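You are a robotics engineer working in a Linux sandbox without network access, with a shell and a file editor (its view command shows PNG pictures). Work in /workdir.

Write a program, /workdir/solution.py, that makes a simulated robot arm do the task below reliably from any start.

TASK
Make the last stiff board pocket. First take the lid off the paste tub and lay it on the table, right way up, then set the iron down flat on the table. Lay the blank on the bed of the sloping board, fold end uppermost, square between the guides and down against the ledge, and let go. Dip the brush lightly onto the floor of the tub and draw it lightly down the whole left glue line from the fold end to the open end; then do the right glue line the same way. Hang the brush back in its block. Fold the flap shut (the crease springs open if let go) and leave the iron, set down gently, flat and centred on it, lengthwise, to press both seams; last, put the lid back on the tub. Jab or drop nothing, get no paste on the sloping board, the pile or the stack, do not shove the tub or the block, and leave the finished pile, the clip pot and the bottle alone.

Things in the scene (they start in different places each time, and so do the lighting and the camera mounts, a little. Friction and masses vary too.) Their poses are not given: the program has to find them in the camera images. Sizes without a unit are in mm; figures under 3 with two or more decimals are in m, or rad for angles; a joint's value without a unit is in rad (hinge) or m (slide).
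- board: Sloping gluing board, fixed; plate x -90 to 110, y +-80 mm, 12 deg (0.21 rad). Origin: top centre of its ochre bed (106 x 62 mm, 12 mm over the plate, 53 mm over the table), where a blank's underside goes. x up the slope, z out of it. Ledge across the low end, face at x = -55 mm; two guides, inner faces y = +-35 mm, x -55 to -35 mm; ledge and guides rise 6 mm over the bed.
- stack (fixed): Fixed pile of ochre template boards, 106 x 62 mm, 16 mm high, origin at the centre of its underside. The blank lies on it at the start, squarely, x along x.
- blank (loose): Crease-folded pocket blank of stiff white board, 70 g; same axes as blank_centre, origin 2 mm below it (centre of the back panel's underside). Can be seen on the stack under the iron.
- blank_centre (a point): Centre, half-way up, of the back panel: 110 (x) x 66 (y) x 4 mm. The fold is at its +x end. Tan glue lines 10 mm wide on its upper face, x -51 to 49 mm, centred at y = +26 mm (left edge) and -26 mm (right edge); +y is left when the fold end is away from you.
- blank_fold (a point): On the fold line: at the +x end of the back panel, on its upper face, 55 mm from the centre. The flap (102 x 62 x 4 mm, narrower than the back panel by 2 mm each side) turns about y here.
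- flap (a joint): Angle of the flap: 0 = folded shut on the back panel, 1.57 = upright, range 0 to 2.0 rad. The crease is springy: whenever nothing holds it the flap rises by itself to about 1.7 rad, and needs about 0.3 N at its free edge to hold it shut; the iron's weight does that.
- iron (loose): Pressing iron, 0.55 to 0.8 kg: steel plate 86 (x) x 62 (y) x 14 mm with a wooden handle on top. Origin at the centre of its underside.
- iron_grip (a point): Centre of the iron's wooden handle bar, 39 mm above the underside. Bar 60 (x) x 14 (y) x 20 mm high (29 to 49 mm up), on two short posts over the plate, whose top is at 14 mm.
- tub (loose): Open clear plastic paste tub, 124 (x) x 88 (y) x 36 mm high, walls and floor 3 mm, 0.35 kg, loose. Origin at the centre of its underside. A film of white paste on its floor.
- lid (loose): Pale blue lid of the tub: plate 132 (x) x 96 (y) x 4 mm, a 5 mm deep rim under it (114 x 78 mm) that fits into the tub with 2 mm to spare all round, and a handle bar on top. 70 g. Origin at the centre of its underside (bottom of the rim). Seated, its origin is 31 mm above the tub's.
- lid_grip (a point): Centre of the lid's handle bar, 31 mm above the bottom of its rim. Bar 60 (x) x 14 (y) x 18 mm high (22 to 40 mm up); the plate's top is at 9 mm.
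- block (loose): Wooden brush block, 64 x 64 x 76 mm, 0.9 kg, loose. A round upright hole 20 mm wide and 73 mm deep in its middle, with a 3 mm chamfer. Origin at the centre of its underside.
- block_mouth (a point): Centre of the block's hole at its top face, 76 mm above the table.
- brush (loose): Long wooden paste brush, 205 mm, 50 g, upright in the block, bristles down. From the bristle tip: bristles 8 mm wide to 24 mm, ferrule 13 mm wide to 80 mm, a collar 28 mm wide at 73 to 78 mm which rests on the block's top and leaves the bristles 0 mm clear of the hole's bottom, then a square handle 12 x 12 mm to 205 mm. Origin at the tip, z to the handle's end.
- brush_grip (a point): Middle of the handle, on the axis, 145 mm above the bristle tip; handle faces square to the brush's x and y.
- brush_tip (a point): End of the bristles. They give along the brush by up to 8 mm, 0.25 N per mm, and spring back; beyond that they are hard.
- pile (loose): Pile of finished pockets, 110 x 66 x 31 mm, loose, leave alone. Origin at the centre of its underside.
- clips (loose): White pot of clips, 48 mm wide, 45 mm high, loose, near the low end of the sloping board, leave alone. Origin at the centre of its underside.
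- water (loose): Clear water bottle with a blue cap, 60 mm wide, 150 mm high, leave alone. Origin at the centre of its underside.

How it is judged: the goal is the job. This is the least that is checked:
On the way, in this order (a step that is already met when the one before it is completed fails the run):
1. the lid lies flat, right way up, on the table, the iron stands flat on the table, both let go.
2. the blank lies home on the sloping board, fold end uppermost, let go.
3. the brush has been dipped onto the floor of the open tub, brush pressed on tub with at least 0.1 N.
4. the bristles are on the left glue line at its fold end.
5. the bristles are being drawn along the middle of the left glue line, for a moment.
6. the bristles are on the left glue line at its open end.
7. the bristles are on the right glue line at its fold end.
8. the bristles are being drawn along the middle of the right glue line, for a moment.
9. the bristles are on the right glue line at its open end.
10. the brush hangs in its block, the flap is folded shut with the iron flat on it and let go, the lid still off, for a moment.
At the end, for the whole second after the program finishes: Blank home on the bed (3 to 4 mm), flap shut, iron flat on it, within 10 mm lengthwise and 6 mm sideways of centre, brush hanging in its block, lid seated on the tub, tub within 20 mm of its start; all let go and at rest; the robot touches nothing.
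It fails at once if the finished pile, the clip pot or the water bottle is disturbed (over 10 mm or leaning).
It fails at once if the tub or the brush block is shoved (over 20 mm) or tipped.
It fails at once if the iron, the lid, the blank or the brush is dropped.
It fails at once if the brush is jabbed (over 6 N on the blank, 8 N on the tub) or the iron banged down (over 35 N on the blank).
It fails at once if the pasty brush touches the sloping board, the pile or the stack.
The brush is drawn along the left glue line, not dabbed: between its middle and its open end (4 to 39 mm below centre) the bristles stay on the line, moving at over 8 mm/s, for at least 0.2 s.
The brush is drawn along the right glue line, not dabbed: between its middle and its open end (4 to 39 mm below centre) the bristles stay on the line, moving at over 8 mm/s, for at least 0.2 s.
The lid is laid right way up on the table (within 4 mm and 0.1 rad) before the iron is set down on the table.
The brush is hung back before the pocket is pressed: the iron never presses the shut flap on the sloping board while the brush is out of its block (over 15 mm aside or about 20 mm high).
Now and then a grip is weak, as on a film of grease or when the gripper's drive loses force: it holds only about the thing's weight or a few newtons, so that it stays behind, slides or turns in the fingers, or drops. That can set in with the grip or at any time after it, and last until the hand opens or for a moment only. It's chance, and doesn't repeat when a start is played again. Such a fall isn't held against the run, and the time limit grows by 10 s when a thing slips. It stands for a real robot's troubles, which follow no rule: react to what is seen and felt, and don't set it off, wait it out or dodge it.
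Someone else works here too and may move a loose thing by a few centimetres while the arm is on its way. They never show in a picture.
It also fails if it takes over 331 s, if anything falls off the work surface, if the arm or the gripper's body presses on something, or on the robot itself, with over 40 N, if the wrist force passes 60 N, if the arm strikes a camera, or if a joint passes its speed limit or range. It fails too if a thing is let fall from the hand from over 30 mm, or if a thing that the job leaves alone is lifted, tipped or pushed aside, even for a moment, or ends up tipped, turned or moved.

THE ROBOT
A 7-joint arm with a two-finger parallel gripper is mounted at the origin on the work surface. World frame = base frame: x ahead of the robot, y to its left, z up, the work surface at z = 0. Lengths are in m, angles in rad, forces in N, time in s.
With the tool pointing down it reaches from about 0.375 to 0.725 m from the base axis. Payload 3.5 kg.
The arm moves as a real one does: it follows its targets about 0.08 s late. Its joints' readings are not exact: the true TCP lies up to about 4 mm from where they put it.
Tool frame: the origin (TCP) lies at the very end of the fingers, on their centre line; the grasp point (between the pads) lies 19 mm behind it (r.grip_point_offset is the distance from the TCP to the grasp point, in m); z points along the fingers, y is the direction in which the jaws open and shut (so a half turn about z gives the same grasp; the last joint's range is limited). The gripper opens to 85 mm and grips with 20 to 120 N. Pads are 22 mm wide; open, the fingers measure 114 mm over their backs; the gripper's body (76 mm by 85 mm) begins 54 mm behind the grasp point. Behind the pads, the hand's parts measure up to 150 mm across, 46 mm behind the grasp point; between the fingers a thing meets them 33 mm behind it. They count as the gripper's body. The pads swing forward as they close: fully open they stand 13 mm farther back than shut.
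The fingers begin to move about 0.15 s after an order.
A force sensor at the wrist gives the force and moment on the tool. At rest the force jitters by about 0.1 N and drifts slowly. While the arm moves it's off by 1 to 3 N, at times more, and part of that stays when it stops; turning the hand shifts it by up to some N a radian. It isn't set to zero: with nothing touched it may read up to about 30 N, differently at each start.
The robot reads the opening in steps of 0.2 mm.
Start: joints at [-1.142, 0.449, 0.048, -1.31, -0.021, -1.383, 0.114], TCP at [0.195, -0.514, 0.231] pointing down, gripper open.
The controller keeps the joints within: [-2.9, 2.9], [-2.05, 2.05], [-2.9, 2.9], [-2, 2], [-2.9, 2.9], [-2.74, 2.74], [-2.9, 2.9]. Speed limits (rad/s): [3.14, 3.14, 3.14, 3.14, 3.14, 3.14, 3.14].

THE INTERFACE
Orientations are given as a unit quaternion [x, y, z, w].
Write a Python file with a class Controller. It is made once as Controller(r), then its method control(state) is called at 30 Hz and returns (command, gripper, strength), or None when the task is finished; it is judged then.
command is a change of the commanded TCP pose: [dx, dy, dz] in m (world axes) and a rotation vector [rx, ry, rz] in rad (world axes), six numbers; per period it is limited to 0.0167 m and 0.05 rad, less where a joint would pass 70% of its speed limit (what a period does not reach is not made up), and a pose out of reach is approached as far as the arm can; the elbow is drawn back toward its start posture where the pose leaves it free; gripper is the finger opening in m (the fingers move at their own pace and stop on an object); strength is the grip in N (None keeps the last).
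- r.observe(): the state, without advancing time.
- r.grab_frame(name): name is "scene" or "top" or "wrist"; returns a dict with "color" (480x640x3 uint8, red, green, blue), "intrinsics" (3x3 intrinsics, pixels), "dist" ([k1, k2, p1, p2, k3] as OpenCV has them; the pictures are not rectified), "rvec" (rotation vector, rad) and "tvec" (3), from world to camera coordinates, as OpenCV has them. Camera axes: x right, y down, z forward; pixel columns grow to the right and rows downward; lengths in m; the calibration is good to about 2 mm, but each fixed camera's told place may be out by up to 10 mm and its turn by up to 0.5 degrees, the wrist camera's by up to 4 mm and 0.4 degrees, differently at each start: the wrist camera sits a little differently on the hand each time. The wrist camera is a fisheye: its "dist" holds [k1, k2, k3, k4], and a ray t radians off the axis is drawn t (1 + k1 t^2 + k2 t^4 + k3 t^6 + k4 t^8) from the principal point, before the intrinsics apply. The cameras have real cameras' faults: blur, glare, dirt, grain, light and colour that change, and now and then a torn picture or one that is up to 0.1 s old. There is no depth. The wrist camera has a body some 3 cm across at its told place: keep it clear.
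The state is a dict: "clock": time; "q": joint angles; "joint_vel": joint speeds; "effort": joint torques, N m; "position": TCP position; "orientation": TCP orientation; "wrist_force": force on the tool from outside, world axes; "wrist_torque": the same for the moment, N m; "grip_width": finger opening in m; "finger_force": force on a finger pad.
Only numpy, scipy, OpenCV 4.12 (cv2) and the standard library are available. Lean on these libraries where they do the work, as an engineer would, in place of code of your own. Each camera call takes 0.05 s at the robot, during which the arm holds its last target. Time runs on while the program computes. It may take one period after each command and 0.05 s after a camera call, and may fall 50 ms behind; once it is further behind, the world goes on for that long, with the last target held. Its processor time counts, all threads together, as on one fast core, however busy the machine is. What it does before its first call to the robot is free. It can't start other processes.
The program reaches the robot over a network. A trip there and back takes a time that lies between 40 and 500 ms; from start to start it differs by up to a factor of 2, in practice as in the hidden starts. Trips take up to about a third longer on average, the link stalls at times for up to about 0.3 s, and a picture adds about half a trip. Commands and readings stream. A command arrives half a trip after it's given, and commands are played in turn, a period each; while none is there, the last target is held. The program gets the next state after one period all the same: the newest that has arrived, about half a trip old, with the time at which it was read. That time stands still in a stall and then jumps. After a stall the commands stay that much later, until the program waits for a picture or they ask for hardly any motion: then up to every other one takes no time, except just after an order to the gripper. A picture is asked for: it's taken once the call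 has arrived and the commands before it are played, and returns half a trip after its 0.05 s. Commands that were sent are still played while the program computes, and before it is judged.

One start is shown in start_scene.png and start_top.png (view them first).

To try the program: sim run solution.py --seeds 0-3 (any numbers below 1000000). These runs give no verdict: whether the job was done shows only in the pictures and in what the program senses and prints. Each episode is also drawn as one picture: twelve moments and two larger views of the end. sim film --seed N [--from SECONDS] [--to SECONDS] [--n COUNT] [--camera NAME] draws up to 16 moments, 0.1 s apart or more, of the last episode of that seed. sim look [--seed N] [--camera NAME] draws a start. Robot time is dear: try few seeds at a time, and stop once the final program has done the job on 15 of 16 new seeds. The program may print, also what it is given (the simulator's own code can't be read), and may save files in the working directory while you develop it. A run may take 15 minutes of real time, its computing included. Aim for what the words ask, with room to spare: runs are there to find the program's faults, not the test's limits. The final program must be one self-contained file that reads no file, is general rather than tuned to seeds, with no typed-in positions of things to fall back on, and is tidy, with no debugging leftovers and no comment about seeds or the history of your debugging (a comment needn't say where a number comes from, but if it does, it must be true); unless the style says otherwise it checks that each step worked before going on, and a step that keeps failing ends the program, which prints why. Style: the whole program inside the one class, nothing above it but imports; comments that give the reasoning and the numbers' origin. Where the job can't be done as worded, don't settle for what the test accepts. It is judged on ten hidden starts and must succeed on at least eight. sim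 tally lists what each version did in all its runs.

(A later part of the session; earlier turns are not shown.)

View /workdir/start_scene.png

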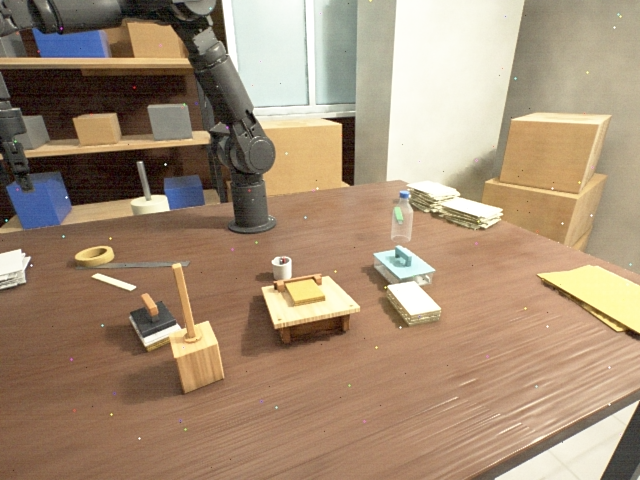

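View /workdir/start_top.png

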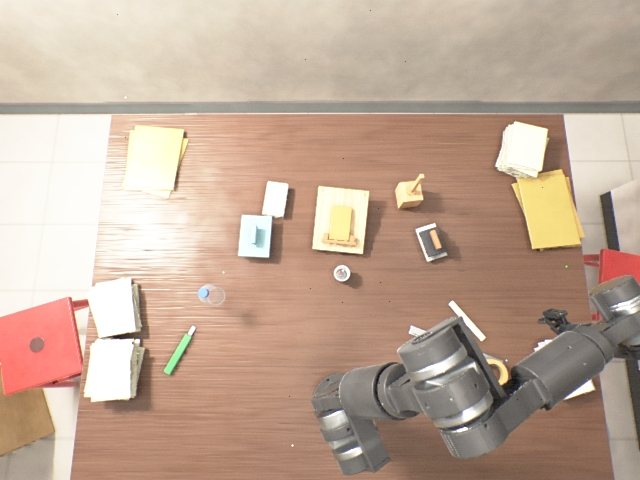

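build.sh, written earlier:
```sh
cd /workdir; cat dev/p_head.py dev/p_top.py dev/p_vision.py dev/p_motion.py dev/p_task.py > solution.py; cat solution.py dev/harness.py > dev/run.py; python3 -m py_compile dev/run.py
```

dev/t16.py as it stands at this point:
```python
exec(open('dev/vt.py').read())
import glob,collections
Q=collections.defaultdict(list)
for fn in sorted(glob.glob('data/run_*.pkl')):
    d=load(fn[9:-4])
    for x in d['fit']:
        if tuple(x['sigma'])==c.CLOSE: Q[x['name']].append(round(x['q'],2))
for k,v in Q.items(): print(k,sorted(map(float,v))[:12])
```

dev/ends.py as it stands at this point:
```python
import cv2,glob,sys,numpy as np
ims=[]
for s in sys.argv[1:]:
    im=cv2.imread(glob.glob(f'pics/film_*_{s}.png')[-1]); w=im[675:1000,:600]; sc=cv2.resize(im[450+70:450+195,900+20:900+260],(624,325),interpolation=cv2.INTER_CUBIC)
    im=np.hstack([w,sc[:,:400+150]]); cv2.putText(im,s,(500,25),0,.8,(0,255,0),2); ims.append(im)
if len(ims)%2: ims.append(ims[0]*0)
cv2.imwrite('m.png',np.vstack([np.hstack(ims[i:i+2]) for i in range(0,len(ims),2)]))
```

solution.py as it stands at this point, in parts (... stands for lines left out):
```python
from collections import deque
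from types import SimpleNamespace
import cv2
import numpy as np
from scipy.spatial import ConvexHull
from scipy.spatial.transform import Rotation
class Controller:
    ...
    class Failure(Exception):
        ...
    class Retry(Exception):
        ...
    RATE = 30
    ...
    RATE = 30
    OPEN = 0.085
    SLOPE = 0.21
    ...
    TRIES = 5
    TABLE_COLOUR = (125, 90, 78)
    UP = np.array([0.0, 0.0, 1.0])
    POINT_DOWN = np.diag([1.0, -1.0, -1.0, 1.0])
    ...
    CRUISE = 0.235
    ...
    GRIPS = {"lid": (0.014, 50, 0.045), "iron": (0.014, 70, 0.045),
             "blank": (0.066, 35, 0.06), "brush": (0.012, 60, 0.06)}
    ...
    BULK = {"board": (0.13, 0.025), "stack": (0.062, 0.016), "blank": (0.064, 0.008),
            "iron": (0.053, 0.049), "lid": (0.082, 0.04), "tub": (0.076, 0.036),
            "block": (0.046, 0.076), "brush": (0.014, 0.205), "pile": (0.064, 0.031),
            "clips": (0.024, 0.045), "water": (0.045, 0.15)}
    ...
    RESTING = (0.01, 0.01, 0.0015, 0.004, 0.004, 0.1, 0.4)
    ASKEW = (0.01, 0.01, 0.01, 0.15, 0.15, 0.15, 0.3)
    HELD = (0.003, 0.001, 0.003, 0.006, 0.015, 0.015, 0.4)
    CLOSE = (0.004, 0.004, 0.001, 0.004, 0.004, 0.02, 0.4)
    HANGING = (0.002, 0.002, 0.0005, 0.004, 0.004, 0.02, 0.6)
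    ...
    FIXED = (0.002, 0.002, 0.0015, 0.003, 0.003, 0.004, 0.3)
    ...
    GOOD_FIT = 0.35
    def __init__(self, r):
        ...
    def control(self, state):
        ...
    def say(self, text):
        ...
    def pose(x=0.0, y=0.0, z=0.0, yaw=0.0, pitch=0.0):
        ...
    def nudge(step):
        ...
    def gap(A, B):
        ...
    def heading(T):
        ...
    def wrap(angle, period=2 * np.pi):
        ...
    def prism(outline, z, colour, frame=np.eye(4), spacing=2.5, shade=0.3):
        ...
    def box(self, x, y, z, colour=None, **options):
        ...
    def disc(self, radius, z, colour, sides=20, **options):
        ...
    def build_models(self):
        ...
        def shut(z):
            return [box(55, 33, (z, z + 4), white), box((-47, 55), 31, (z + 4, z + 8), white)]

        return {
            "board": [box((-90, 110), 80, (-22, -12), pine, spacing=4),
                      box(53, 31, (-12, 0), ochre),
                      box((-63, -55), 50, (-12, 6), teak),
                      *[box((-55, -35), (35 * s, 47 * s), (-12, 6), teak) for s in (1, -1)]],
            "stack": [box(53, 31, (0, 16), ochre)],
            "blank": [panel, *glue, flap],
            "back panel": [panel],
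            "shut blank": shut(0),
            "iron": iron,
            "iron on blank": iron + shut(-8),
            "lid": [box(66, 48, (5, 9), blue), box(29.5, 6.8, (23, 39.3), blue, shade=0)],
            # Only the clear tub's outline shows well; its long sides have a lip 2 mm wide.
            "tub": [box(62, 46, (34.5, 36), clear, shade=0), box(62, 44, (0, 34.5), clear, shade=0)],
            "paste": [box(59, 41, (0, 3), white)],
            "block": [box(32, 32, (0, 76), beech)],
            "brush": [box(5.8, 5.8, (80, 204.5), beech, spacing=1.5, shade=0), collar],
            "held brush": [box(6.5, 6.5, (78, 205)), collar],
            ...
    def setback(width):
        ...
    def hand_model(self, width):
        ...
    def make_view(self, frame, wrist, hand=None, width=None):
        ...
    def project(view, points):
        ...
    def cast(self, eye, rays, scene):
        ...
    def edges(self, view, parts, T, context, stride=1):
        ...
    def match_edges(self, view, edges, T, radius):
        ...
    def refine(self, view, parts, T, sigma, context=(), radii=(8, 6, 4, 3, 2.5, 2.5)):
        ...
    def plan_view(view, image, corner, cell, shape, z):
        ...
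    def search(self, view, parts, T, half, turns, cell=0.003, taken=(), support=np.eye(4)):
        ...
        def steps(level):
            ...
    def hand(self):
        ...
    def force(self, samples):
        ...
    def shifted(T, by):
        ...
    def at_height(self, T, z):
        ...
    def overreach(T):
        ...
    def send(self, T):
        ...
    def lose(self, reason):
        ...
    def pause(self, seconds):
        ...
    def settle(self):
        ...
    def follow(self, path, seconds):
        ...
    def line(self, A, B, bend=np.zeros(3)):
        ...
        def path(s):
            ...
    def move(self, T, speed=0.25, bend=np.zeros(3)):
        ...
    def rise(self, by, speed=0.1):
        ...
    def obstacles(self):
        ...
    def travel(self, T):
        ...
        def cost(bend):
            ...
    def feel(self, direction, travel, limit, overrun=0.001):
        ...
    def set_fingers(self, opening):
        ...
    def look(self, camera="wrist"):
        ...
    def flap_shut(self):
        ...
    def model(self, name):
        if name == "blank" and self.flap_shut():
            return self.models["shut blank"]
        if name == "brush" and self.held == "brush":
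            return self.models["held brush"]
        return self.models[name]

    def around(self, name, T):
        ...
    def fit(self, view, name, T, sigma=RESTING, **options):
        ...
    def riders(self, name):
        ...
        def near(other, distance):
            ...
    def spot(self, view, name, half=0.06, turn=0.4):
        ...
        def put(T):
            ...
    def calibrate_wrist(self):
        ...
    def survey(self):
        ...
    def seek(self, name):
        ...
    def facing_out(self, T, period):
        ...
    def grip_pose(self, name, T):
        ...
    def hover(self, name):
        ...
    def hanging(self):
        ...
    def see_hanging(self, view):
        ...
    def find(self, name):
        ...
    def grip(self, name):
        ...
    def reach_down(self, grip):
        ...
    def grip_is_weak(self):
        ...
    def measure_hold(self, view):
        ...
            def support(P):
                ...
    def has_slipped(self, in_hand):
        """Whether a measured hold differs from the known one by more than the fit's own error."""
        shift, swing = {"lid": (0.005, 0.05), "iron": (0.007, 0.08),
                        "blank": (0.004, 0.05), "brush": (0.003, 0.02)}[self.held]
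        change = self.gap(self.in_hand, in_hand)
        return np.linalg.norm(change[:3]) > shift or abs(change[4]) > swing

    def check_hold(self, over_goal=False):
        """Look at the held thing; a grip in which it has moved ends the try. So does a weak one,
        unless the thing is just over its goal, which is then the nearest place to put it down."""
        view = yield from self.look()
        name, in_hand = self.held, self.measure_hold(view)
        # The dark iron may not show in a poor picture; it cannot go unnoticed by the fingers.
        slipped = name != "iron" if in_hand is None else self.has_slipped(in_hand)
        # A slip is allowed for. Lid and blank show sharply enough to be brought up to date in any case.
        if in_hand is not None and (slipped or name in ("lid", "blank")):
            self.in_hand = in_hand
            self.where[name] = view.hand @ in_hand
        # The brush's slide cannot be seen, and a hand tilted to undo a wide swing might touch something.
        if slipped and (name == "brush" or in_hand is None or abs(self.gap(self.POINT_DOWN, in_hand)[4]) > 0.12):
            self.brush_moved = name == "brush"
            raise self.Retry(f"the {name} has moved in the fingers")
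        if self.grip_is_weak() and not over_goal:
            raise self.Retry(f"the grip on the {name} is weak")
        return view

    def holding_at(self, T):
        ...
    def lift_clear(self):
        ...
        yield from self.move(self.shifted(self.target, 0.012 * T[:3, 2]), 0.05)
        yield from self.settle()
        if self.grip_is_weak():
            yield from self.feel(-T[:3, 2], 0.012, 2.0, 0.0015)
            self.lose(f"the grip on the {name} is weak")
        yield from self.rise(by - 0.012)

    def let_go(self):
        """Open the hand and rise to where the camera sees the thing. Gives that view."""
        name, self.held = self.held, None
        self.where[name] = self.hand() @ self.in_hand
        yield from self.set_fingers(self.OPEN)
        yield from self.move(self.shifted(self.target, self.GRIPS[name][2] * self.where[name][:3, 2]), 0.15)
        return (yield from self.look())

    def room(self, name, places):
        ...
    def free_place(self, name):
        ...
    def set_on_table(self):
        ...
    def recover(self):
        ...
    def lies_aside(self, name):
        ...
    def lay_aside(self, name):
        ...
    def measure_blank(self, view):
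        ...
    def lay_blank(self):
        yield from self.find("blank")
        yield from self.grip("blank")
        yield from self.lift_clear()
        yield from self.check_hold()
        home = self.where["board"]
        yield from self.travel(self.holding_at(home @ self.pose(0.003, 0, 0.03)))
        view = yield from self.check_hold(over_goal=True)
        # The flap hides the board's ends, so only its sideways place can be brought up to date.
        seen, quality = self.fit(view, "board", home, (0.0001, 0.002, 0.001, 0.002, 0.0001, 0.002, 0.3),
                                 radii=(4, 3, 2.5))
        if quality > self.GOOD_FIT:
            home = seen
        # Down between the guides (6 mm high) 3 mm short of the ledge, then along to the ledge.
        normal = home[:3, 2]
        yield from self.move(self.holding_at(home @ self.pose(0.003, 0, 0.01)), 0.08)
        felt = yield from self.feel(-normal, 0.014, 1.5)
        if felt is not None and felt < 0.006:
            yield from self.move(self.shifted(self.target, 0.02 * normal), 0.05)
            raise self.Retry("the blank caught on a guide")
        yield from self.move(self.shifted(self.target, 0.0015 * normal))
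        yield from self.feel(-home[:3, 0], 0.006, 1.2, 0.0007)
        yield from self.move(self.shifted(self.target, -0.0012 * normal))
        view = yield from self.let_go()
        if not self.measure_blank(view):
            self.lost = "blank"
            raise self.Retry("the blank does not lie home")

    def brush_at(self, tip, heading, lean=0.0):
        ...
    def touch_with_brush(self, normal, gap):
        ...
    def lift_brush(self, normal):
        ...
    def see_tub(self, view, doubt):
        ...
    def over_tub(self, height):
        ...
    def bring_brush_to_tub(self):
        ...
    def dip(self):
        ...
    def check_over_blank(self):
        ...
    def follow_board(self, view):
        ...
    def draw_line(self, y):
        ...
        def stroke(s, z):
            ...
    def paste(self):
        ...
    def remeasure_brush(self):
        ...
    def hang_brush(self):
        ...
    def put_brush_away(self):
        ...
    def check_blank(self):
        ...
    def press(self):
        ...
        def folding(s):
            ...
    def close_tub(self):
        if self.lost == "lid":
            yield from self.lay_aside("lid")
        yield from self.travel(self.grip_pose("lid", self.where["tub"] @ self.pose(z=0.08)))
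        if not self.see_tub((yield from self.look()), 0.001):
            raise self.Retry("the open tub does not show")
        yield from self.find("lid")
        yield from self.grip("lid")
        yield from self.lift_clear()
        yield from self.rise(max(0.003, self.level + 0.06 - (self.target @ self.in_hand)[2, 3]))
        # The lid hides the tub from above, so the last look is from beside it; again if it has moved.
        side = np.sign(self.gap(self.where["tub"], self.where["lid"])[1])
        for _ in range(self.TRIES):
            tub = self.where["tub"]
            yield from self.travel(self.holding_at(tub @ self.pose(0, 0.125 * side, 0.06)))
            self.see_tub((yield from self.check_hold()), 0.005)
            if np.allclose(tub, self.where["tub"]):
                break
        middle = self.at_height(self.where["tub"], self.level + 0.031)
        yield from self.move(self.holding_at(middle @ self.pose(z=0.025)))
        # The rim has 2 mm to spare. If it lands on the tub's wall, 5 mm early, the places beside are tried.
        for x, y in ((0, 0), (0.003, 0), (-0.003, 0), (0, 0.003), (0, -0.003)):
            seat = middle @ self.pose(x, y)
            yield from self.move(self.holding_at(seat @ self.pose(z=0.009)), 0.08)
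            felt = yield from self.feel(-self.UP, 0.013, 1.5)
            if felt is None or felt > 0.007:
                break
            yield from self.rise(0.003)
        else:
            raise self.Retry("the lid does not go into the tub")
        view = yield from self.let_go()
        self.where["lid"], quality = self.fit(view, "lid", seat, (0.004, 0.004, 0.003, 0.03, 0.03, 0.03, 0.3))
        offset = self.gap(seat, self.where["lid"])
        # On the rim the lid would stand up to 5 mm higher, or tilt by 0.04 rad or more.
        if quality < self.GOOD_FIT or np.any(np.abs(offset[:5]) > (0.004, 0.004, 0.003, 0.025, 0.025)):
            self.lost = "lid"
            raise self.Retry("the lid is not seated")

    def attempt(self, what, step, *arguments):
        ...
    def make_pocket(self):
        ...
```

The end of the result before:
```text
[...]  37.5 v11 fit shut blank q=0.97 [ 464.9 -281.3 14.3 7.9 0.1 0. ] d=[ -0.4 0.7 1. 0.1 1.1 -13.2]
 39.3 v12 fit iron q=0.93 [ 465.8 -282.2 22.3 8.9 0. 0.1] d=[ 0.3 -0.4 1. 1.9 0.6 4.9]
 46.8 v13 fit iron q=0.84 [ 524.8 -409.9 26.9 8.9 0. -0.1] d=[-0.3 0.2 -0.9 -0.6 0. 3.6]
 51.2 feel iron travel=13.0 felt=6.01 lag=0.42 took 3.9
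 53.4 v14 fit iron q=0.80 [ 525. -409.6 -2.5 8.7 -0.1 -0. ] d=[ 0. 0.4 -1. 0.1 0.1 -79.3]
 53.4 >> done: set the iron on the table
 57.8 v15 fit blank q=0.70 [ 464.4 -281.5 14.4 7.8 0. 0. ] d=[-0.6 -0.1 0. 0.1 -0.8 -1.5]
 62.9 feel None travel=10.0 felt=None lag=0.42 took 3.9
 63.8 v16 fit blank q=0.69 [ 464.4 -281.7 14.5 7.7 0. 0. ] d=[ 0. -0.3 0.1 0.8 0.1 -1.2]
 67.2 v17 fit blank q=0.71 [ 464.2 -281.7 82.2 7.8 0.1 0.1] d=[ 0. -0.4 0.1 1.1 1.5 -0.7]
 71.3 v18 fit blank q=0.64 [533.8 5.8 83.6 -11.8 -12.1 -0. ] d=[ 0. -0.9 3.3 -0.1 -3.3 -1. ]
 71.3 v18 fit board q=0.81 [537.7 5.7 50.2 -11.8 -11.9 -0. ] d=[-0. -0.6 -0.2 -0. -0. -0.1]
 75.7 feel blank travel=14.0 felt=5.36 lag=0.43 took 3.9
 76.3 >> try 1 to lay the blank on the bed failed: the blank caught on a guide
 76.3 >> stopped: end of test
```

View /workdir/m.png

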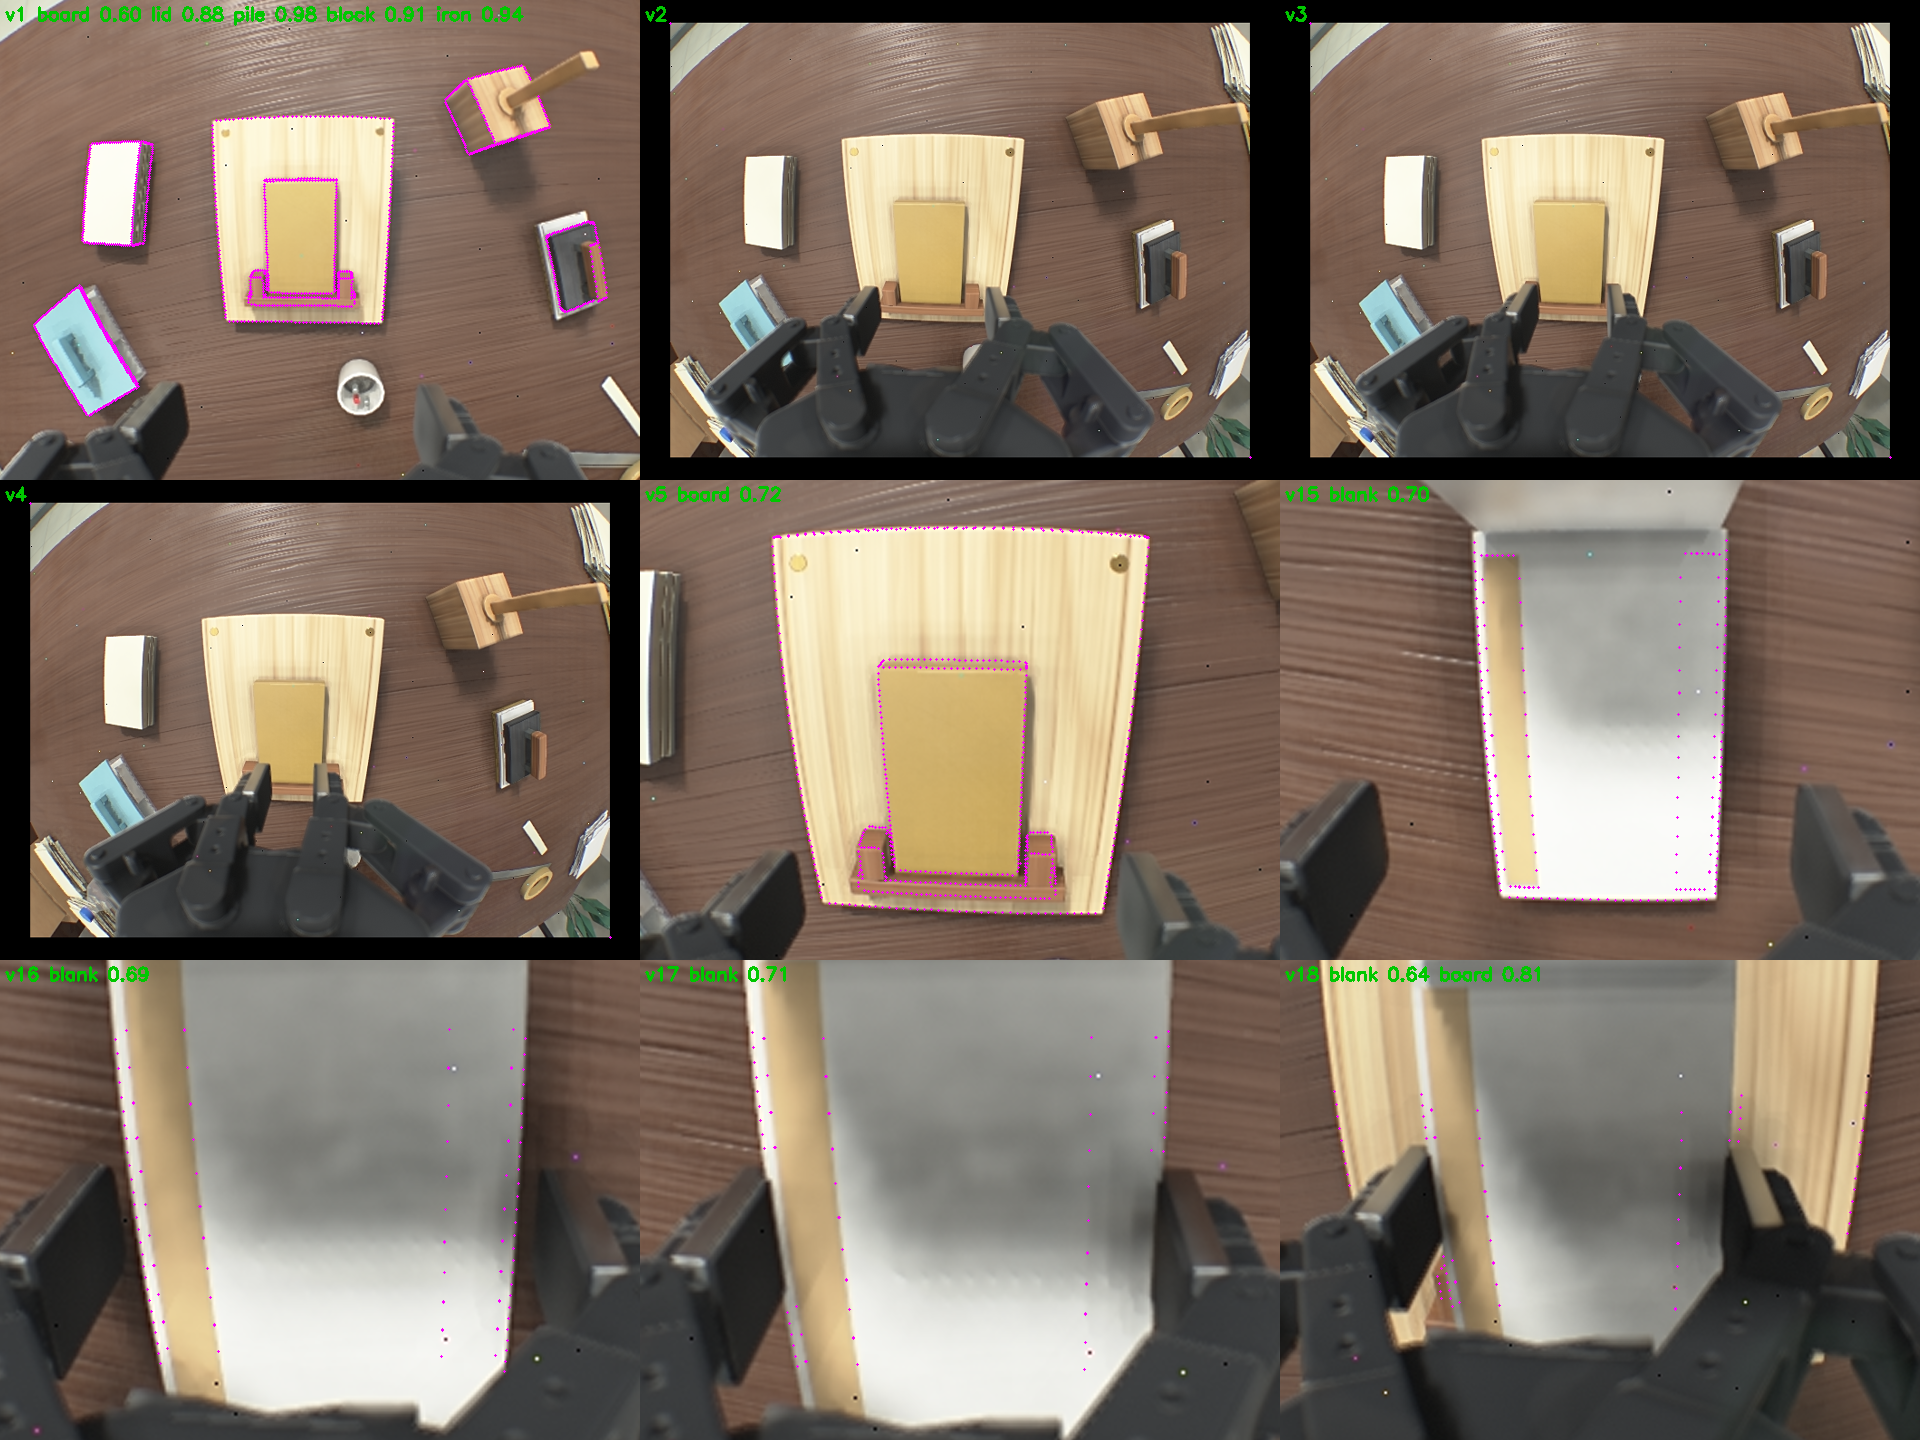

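```bash
cd /workdir && cat > /tmp/e.py <<'E'
exec(open('dev/ed.py').read())
subany('''        # A slip is allowed for. Lid and blank show sharply enough to be brought up to date in any case.
        if in_hand is not None and (slipped or name in ("lid", "blank")):
''','''        # A slip is allowed for. Lid and blank show sharply enough to be brought up to date in any case,
        # but not the blank against the pale board.
        if in_hand is not None and (slipped or (name in ("lid", "blank") and not over_goal)):
''','''"blank": (0.004, 0.05)''','''"blank": (0.006, 0.05)''',
'''    def let_go(self):
''','''    def lower_into(self, goal, depth):
        """Lower the held thing by feel into a recess of the given depth, which leaves it 2 mm to spare.
        If it lands on the edge, the places beside are tried. Gives the place where it went in."""
        normal = goal[:3, 2]
        for x, y in ((0, 0), (0.003, 0), (0, 0.003), (0, -0.003), (-0.003, 0)):
            place = goal @ self.pose(x, y)
            yield from self.move(self.holding_at(place @ self.pose(z=depth + 0.004)), 0.08)
            # The edge would be felt after 4 mm, the bottom after 9 or 10.
            felt = yield from self.feel(-normal, depth + 0.008, 1.5)
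            if felt is None or felt > 0.0065:
                return place
            yield from self.move(self.shifted(self.target, 0.003 * normal))
        raise self.Retry(f"the {self.held} does not go into its place")

    def let_go(self):
''','''        yield from self.move(self.holding_at(home @ self.pose(0.003, 0, 0.01)), 0.08)
        felt = yield from self.feel(-normal, 0.014, 1.5)
        if felt is not None and felt < 0.006:
            yield from self.move(self.shifted(self.target, 0.02 * normal), 0.05)
            raise self.Retry("the blank caught on a guide")
''','''        yield from self.lower_into(home @ self.pose(0.003), 0.006)
''','''self.feel(-home[:3, 0], 0.006, 1.2, 0.0007)''','''self.feel(-home[:3, 0], 0.009, 1.2, 0.0007)''',
'''        # The rim has 2 mm to spare. If it lands on the tub's wall, 5 mm early, the places beside are tried.
        for x, y in ((0, 0), (0.003, 0), (-0.003, 0), (0, 0.003), (0, -0.003)):
            seat = middle @ self.pose(x, y)
            yield from self.move(self.holding_at(seat @ self.pose(z=0.009)), 0.08)
            felt = yield from self.feel(-self.UP, 0.013, 1.5)
            if felt is None or felt > 0.007:
                break
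            yield from self.rise(0.003)
        else:
            raise self.Retry("the lid does not go into the tub")
''','''        seat = yield from self.lower_into(middle, 0.005)
''')
E
python3 /tmp/e.py; sh dev/build.sh
cat > dev/t18.py <<'E'
exec(open('dev/vt.py').read())
import glob,re,collections
R=collections.defaultdict(list)
for fn in sorted(glob.glob('data/run_*.pkl')):
    tag=fn[9:-4]
    if tag=='9323': continue
    d=load(tag); P=[x for x in d['fit'] if x['name']=='pads']
    print(tag,'pads',[(round(float(x['q']),2),(c.gap(x['T0'],x['T'])[:3]*1e3).round(1).tolist()) for x in P],'board',[round(float(x['q']),2) for x in d['fit'] if x['name']=='board' and x['id']==5])
    seen=set()
    for x in d['fit']:
        f=d['frame'][x['id']]
        if f['held'] and x['name'] in(f['held'],'held brush') and x['id'] not in seen:
            seen.add(x['id']); g=c.gap(x['T0'],x['T']); R[f['held']].append((x['q'],np.linalg.norm(g[:3])*1e3,abs(g[4])*1e3))
for k,v in R.items():
    v=np.array(v); print(k,len(v),'q',np.sort(v[:,0])[:5],'shift',np.sort(v[:,1])[-5:],'swing',np.sort(v[:,2])[-5:])
E
python3 dev/t18.py; grep -h "feel blank travel=14" data/*.txt | sed 's/.*felt=//; s/ .*//' | sort -n | tr '\n' ' '
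```

```text
10364 pads [(0.83, [-0.8, -0.1, -1.1]), (0.64, [-0.9, -0.4, -1.1]), (0.81, [-2.5, -0.6, 1.1])] board [0.72]
11263 pads [(0.89, [-1.9, 1.4, -0.1]), (0.84, [-1.9, 1.3, 3.2]), (0.8, [-3.1, 1.1, 1.3])] board [0.76]
14188 pads [(0.76, [-3.7, 1.4, 2.4]), (0.9, [-4.0, 1.6, 2.0]), (0.59, [-1.2, 1.9, 0.8])] board [0.7]
1793 pads [(0.76, [-0.1, 1.2, -1.6]), (0.6, [-3.4, -0.6, 4.7]), (0.76, [-1.1, 1.0, -0.2])] board [0.75]
21103 pads [(0.67, [0.1, 0.5, 3.4]), (0.77, [-0.3, 0.5, 2.7]), (0.82, [-0.4, 0.5, 2.6])] board [0.73]
2811 pads [(0.48, [-0.7, -1.2, 8.9]), (0.73, [-3.4, -2.4, 1.0]), (0.93, [-3.3, -2.4, 0.4])] board [0.68]
295 pads [(0.71, [-1.7, -0.7, 0.5]), (0.49, [-2.0, -1.0, 0.1]), (0.8, [-2.8, -1.0, 1.0])] board [0.74]
4317 pads [(0.56, [2.7, 1.6, 2.3]), (0.56, [2.1, 1.5, 2.7]), (0.65, [2.2, 1.5, 0.5])] board [0.65]
5062 pads [(0.66, [4.1, 1.8, -7.5]), (0.66, [-1.4, -0.8, -0.7]), (0.87, [-1.4, -0.7, -0.8])] board [0.69]
5970 pads [(0.68, [-1.0, -1.3, -1.1]), (0.66, [-3.5, -1.8, 1.7]), (0.89, [-3.4, -2.0, 1.2])] board [0.7]
694 pads [(0.83, [-4.0, 0.9, 1.3]), (0.8, [-3.6, 1.1, 2.2]), (0.87, [-4.1, 1.0, 0.8])] board [0.67]
7112 pads [(0.64, [-1.4, -1.0, 3.4]), (0.75, [0.4, 0.3, -2.0]), (0.91, [0.4, 0.2, -2.2])] board [0.64]
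8544 pads [(0.81, [-0.4, 0.9, -1.1]), (0.83, [-0.7, 0.6, -0.2]), (0.87, [-2.0, 0.5, 1.1])] board [0.71]
9521 pads [(0.71, [-0.6, 2.3, -0.2]), (0.78, [-0.4, 2.3, -0.2]), (0.89, [-0.8, 2.1, -2.2])] board [0.65]
9668 pads [(0.8, [-0.6, 1.7, -2.4]), (0.66, [-0.7, 1.9, -2.3]), (0.71, [-1.0, 1.8, -1.1])] board [0.71]
lid 48 q [1. 1. 1. 1. 1.] shift [0.99 1.   1.04 1.21 3.29] swing [ 6.8   8.4  27.86 28.36 28.64]
iron 53 q [0.45 0.5  0.51 0.51 0.51] shift [3.88 4.02 4.12 4.16 4.17] swing [18.39 18.91 20.82 26.83 33.05]
blank 39 q [0.6  0.61 0.61 0.63 0.63] shift [0.73 0.75 1.22 3.42 4.5 ] swing [ 3.29  3.34  3.8   4.27 14.52]
brush 55 q [0.03 0.67 0.68 0.74 0.88] shift [1.96 2.18 2.25 2.25 2.34] swing [0.08 0.12 0.16 0.16 0.17]
5.36 8.32 8.48 8.6 9.03 9.05 9.28 9.3 9.34 9.5 10.14
```

```bash
cd /workdir && awk 'length>115' solution.py; md5sum solution.py; sim run solution.py --seeds 209,212-215 | grep -v -E "done:|drawn|printed"
```

```text
0e1474d280826a84cea44b7dfcf6b07c  solution.py
seed 209: ran (217.01 s, 3.72 s of it while the program computed)
  peaks (forces smoothed over 0.04 s; joint_speed as a share of its limit): {'wrist_N': 10.64, 'joint_speed': 0.37}
     215.4 s  the pocket is made
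seed 212: ran (229.84 s, 3.34 s of it while the program computed)
  peaks (forces smoothed over 0.04 s; joint_speed as a share of its limit): {'wrist_N': 11.02, 'joint_speed': 0.23}
     228.3 s  the pocket is made
seed 213: ran (226.53 s, 3.2 s of it while the program computed)
  peaks (forces smoothed over 0.04 s; joint_speed as a share of its limit): {'wrist_N': 11.09, 'joint_speed': 0.33}
     225.0 s  the pocket is made
seed 214: ran (243.34 s, 4.33 s of it while the program computed)
  peaks (forces smoothed over 0.04 s; joint_speed as a share of its limit): {'wrist_N': 8.94, 'joint_speed': 0.3}
      41.0 s  try 1 to set the iron on the table failed: the grip on the iron is weak
     208.2 s  try 1 to close the tub failed: the grip on the lid is weak
     241.9 s  the pocket is made
seed 215: ran (229.83 s, 3.4 s of it while the program computed)
  peaks (forces smoothed over 0.04 s; joint_speed as a share of its limit): {'wrist_N': 9.22, 'joint_speed': 0.32}
      95.5 s  try 1 to paste both lines failed: the grip on the brush is weak
     228.3 s  the pocket is made
5 run
```

Call bash:
```json
{"restart": true}
```

```bash
cd /workdir; md5sum solution.py; python3 -c "import ast;t=ast.parse(open('solution.py').read());print([type(n).__name__ for n in t.body])"; grep -n -i -E "seed|debug|todo|pickle|open\(" solution.py; nproc; timeout 20 sim tally | tail -5; python3 dev/ends.py 209 212 213 214 215; (timeout 660 sim run solution.py --seeds 216-219 > last.txt 2>&1 &) ; sleep 1
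```

View /workdir/m.png

```text
0e1474d280826a84cea44b7dfcf6b07c  solution.py
['ImportFrom', 'ImportFrom', 'Import', 'Import', 'ImportFrom', 'ImportFrom', 'ClassDef']
4
version 13, solution.py: 4 runs, on seeds 200-203; peak wrist force 14 N, highest fall 0 mm, largest shift of a thing to be left alone 0 mm
version 14, solution.py: 8 runs, on seeds 204-211; peak wrist force 13 N, highest fall 2 mm, largest shift of a thing to be left alone 0 mm
version 15, dev/runs.py: 1 runs, on seeds 209; peak wrist force 5 N, highest fall 0 mm, largest shift of a thing to be left alone 0 mm
version 16, dev/runs.py: 1 runs, on seeds 209; peak wrist force 10 N, highest fall 0 mm, largest shift of a thing to be left alone 0 mm
version 17, solution.py as it stands: 5 runs, on seeds 209,212-215; peak wrist force 11 N, highest fall 0 mm, largest shift of a thing to be left alone 0 mm
```

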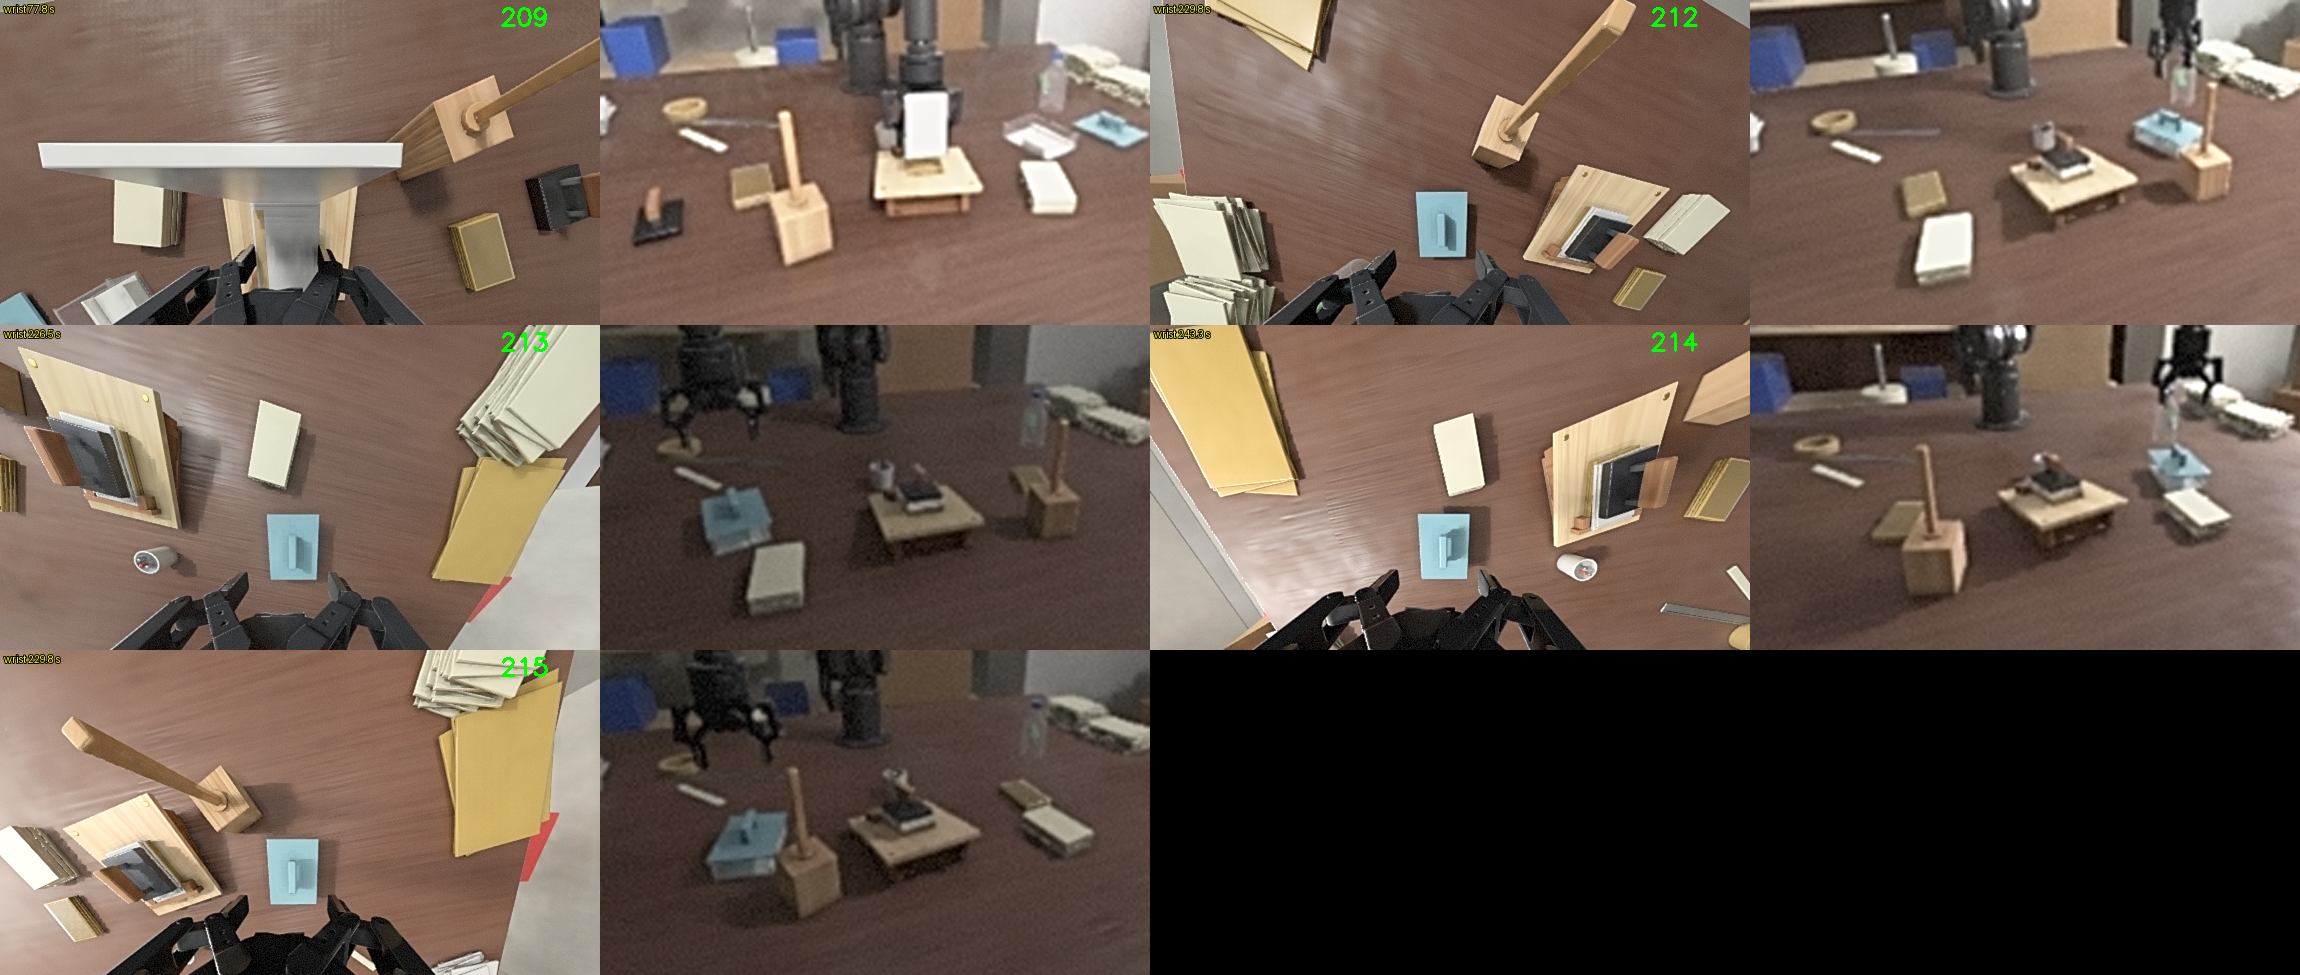

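```bash
cd /workdir && sed -i "s/glob.glob(f'pics\/film_\*_{s}.png')\[-1\]/max(glob.glob(f'pics\/film_*_{s}.png'),key=__import__('os').path.getmtime)/" dev/ends.py; for i in $(seq 130); do pgrep -f "sim run" >/dev/null || break; grep -q "^4 run" last.txt && break; sleep 5; done; grep -v -E "done:|drawn|printed" last.txt; timeout 20 sim tally | tail -1; python3 dev/ends.py 209 216 217 218 219; md5sum solution.py
```

View /workdir/m.png

```text
seed 216: ran (269.43 s, 3.47 s of it while the program computed)
  peaks (forces smoothed over 0.04 s; joint_speed as a share of its limit): {'wrist_N': 11.69, 'joint_speed': 0.28}
     110.9 s  try 1 to paste both lines failed: the grip on the brush is weak
     267.7 s  the pocket is made
seed 217: ran (265.82 s, 4.5 s of it while the program computed)
  peaks (forces smoothed over 0.04 s; joint_speed as a share of its limit): {'wrist_N': 9.36, 'joint_speed': 0.25}
     110.5 s  try 1 to paste both lines failed: the grip on the brush is weak
     117.9 s  try 2 to paste both lines failed: the grip on the brush is weak
     264.2 s  the pocket is made
seed 218: ran (253.85 s, 3.16 s of it while the program computed)
  peaks (forces smoothed over 0.04 s; joint_speed as a share of its limit): {'wrist_N': 9.97, 'joint_speed': 0.24}
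     252.2 s  the pocket is made
seed 219: ran (242.46 s, 3.15 s of it while the program computed)
  peaks (forces smoothed over 0.04 s; joint_speed as a share of its limit): {'wrist_N': 9.44, 'joint_speed': 0.34}
     240.9 s  the pocket is made
4 run
version 17, solution.py as it stands: 9 runs, on seeds 209,212-219; peak wrist force 12 N, highest fall 0 mm, largest shift of a thing to be left alone 0 mm
0e1474d280826a84cea44b7dfcf6b07c  solution.py
```

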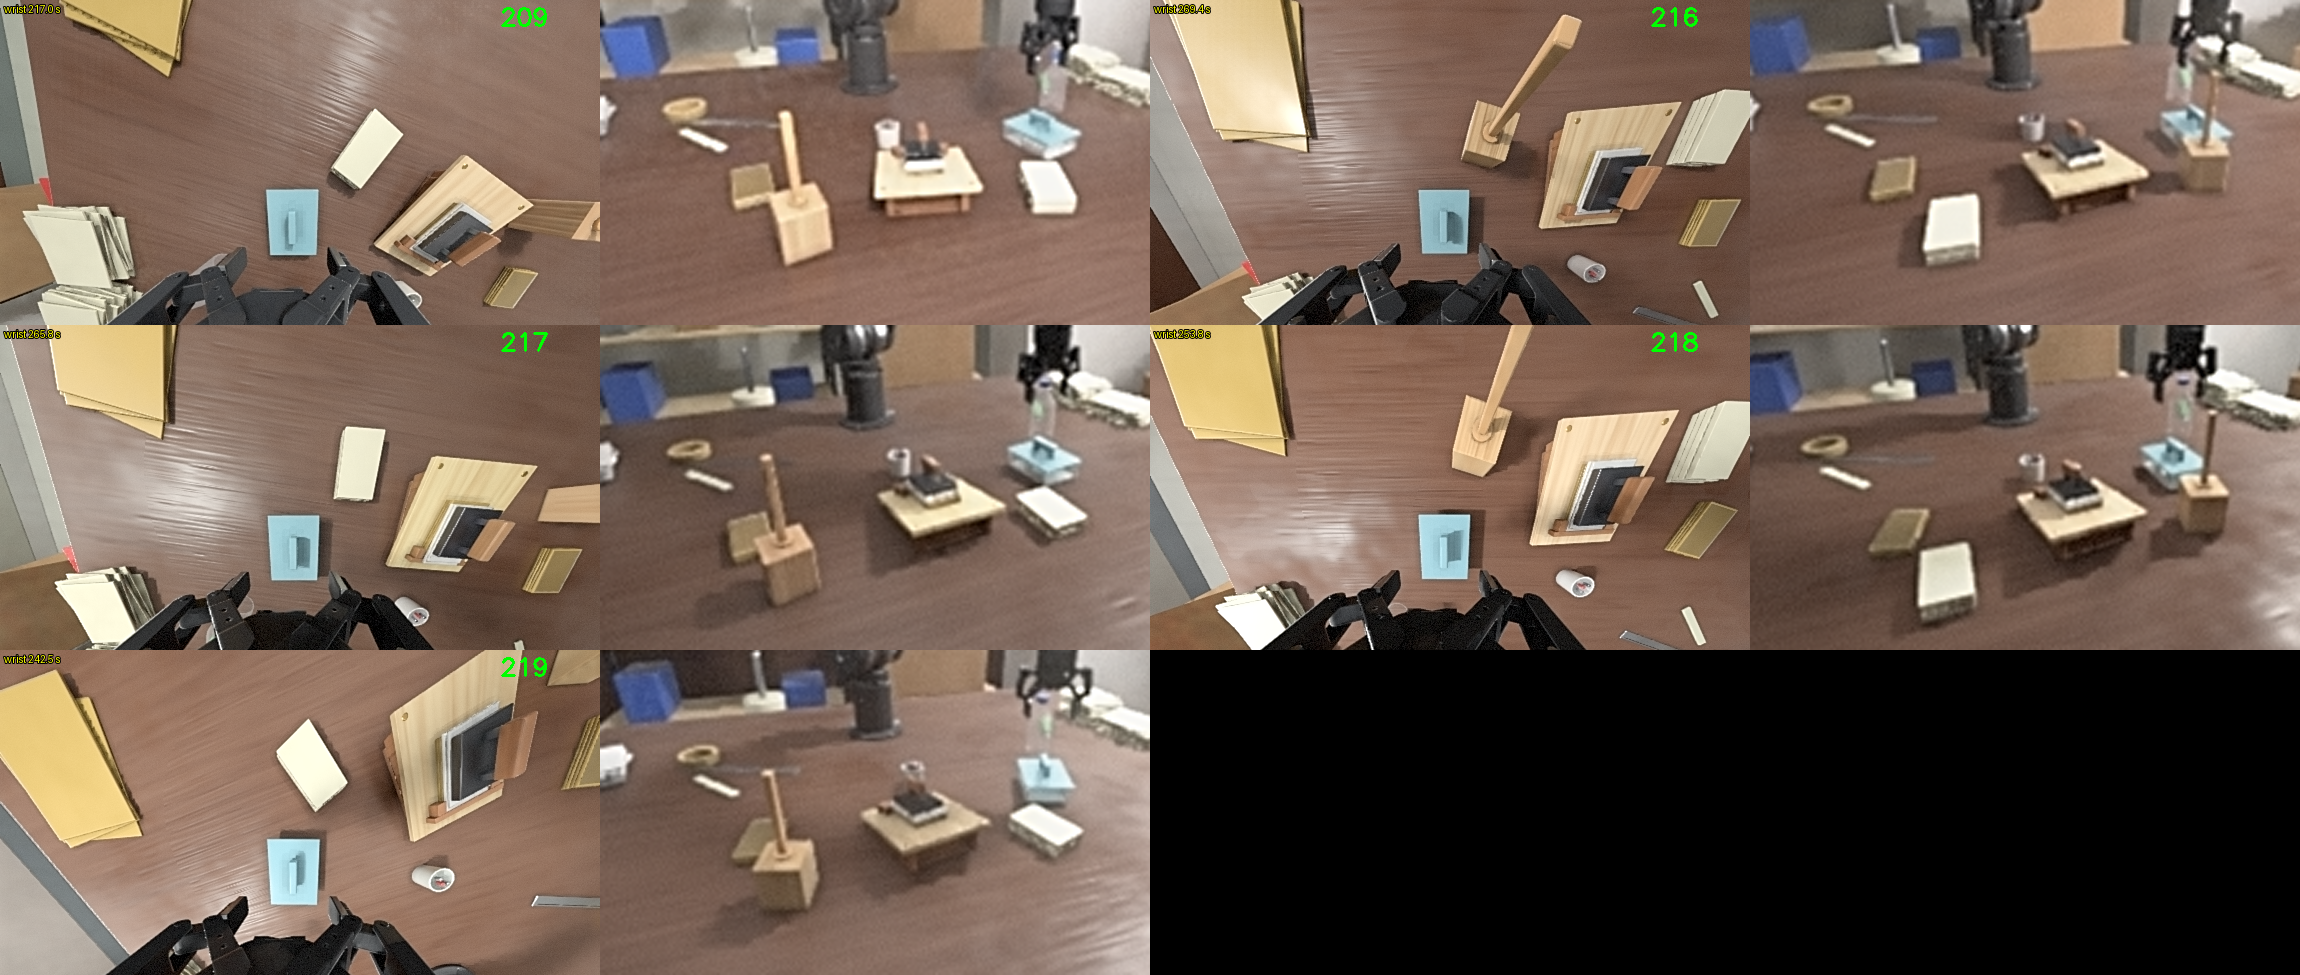

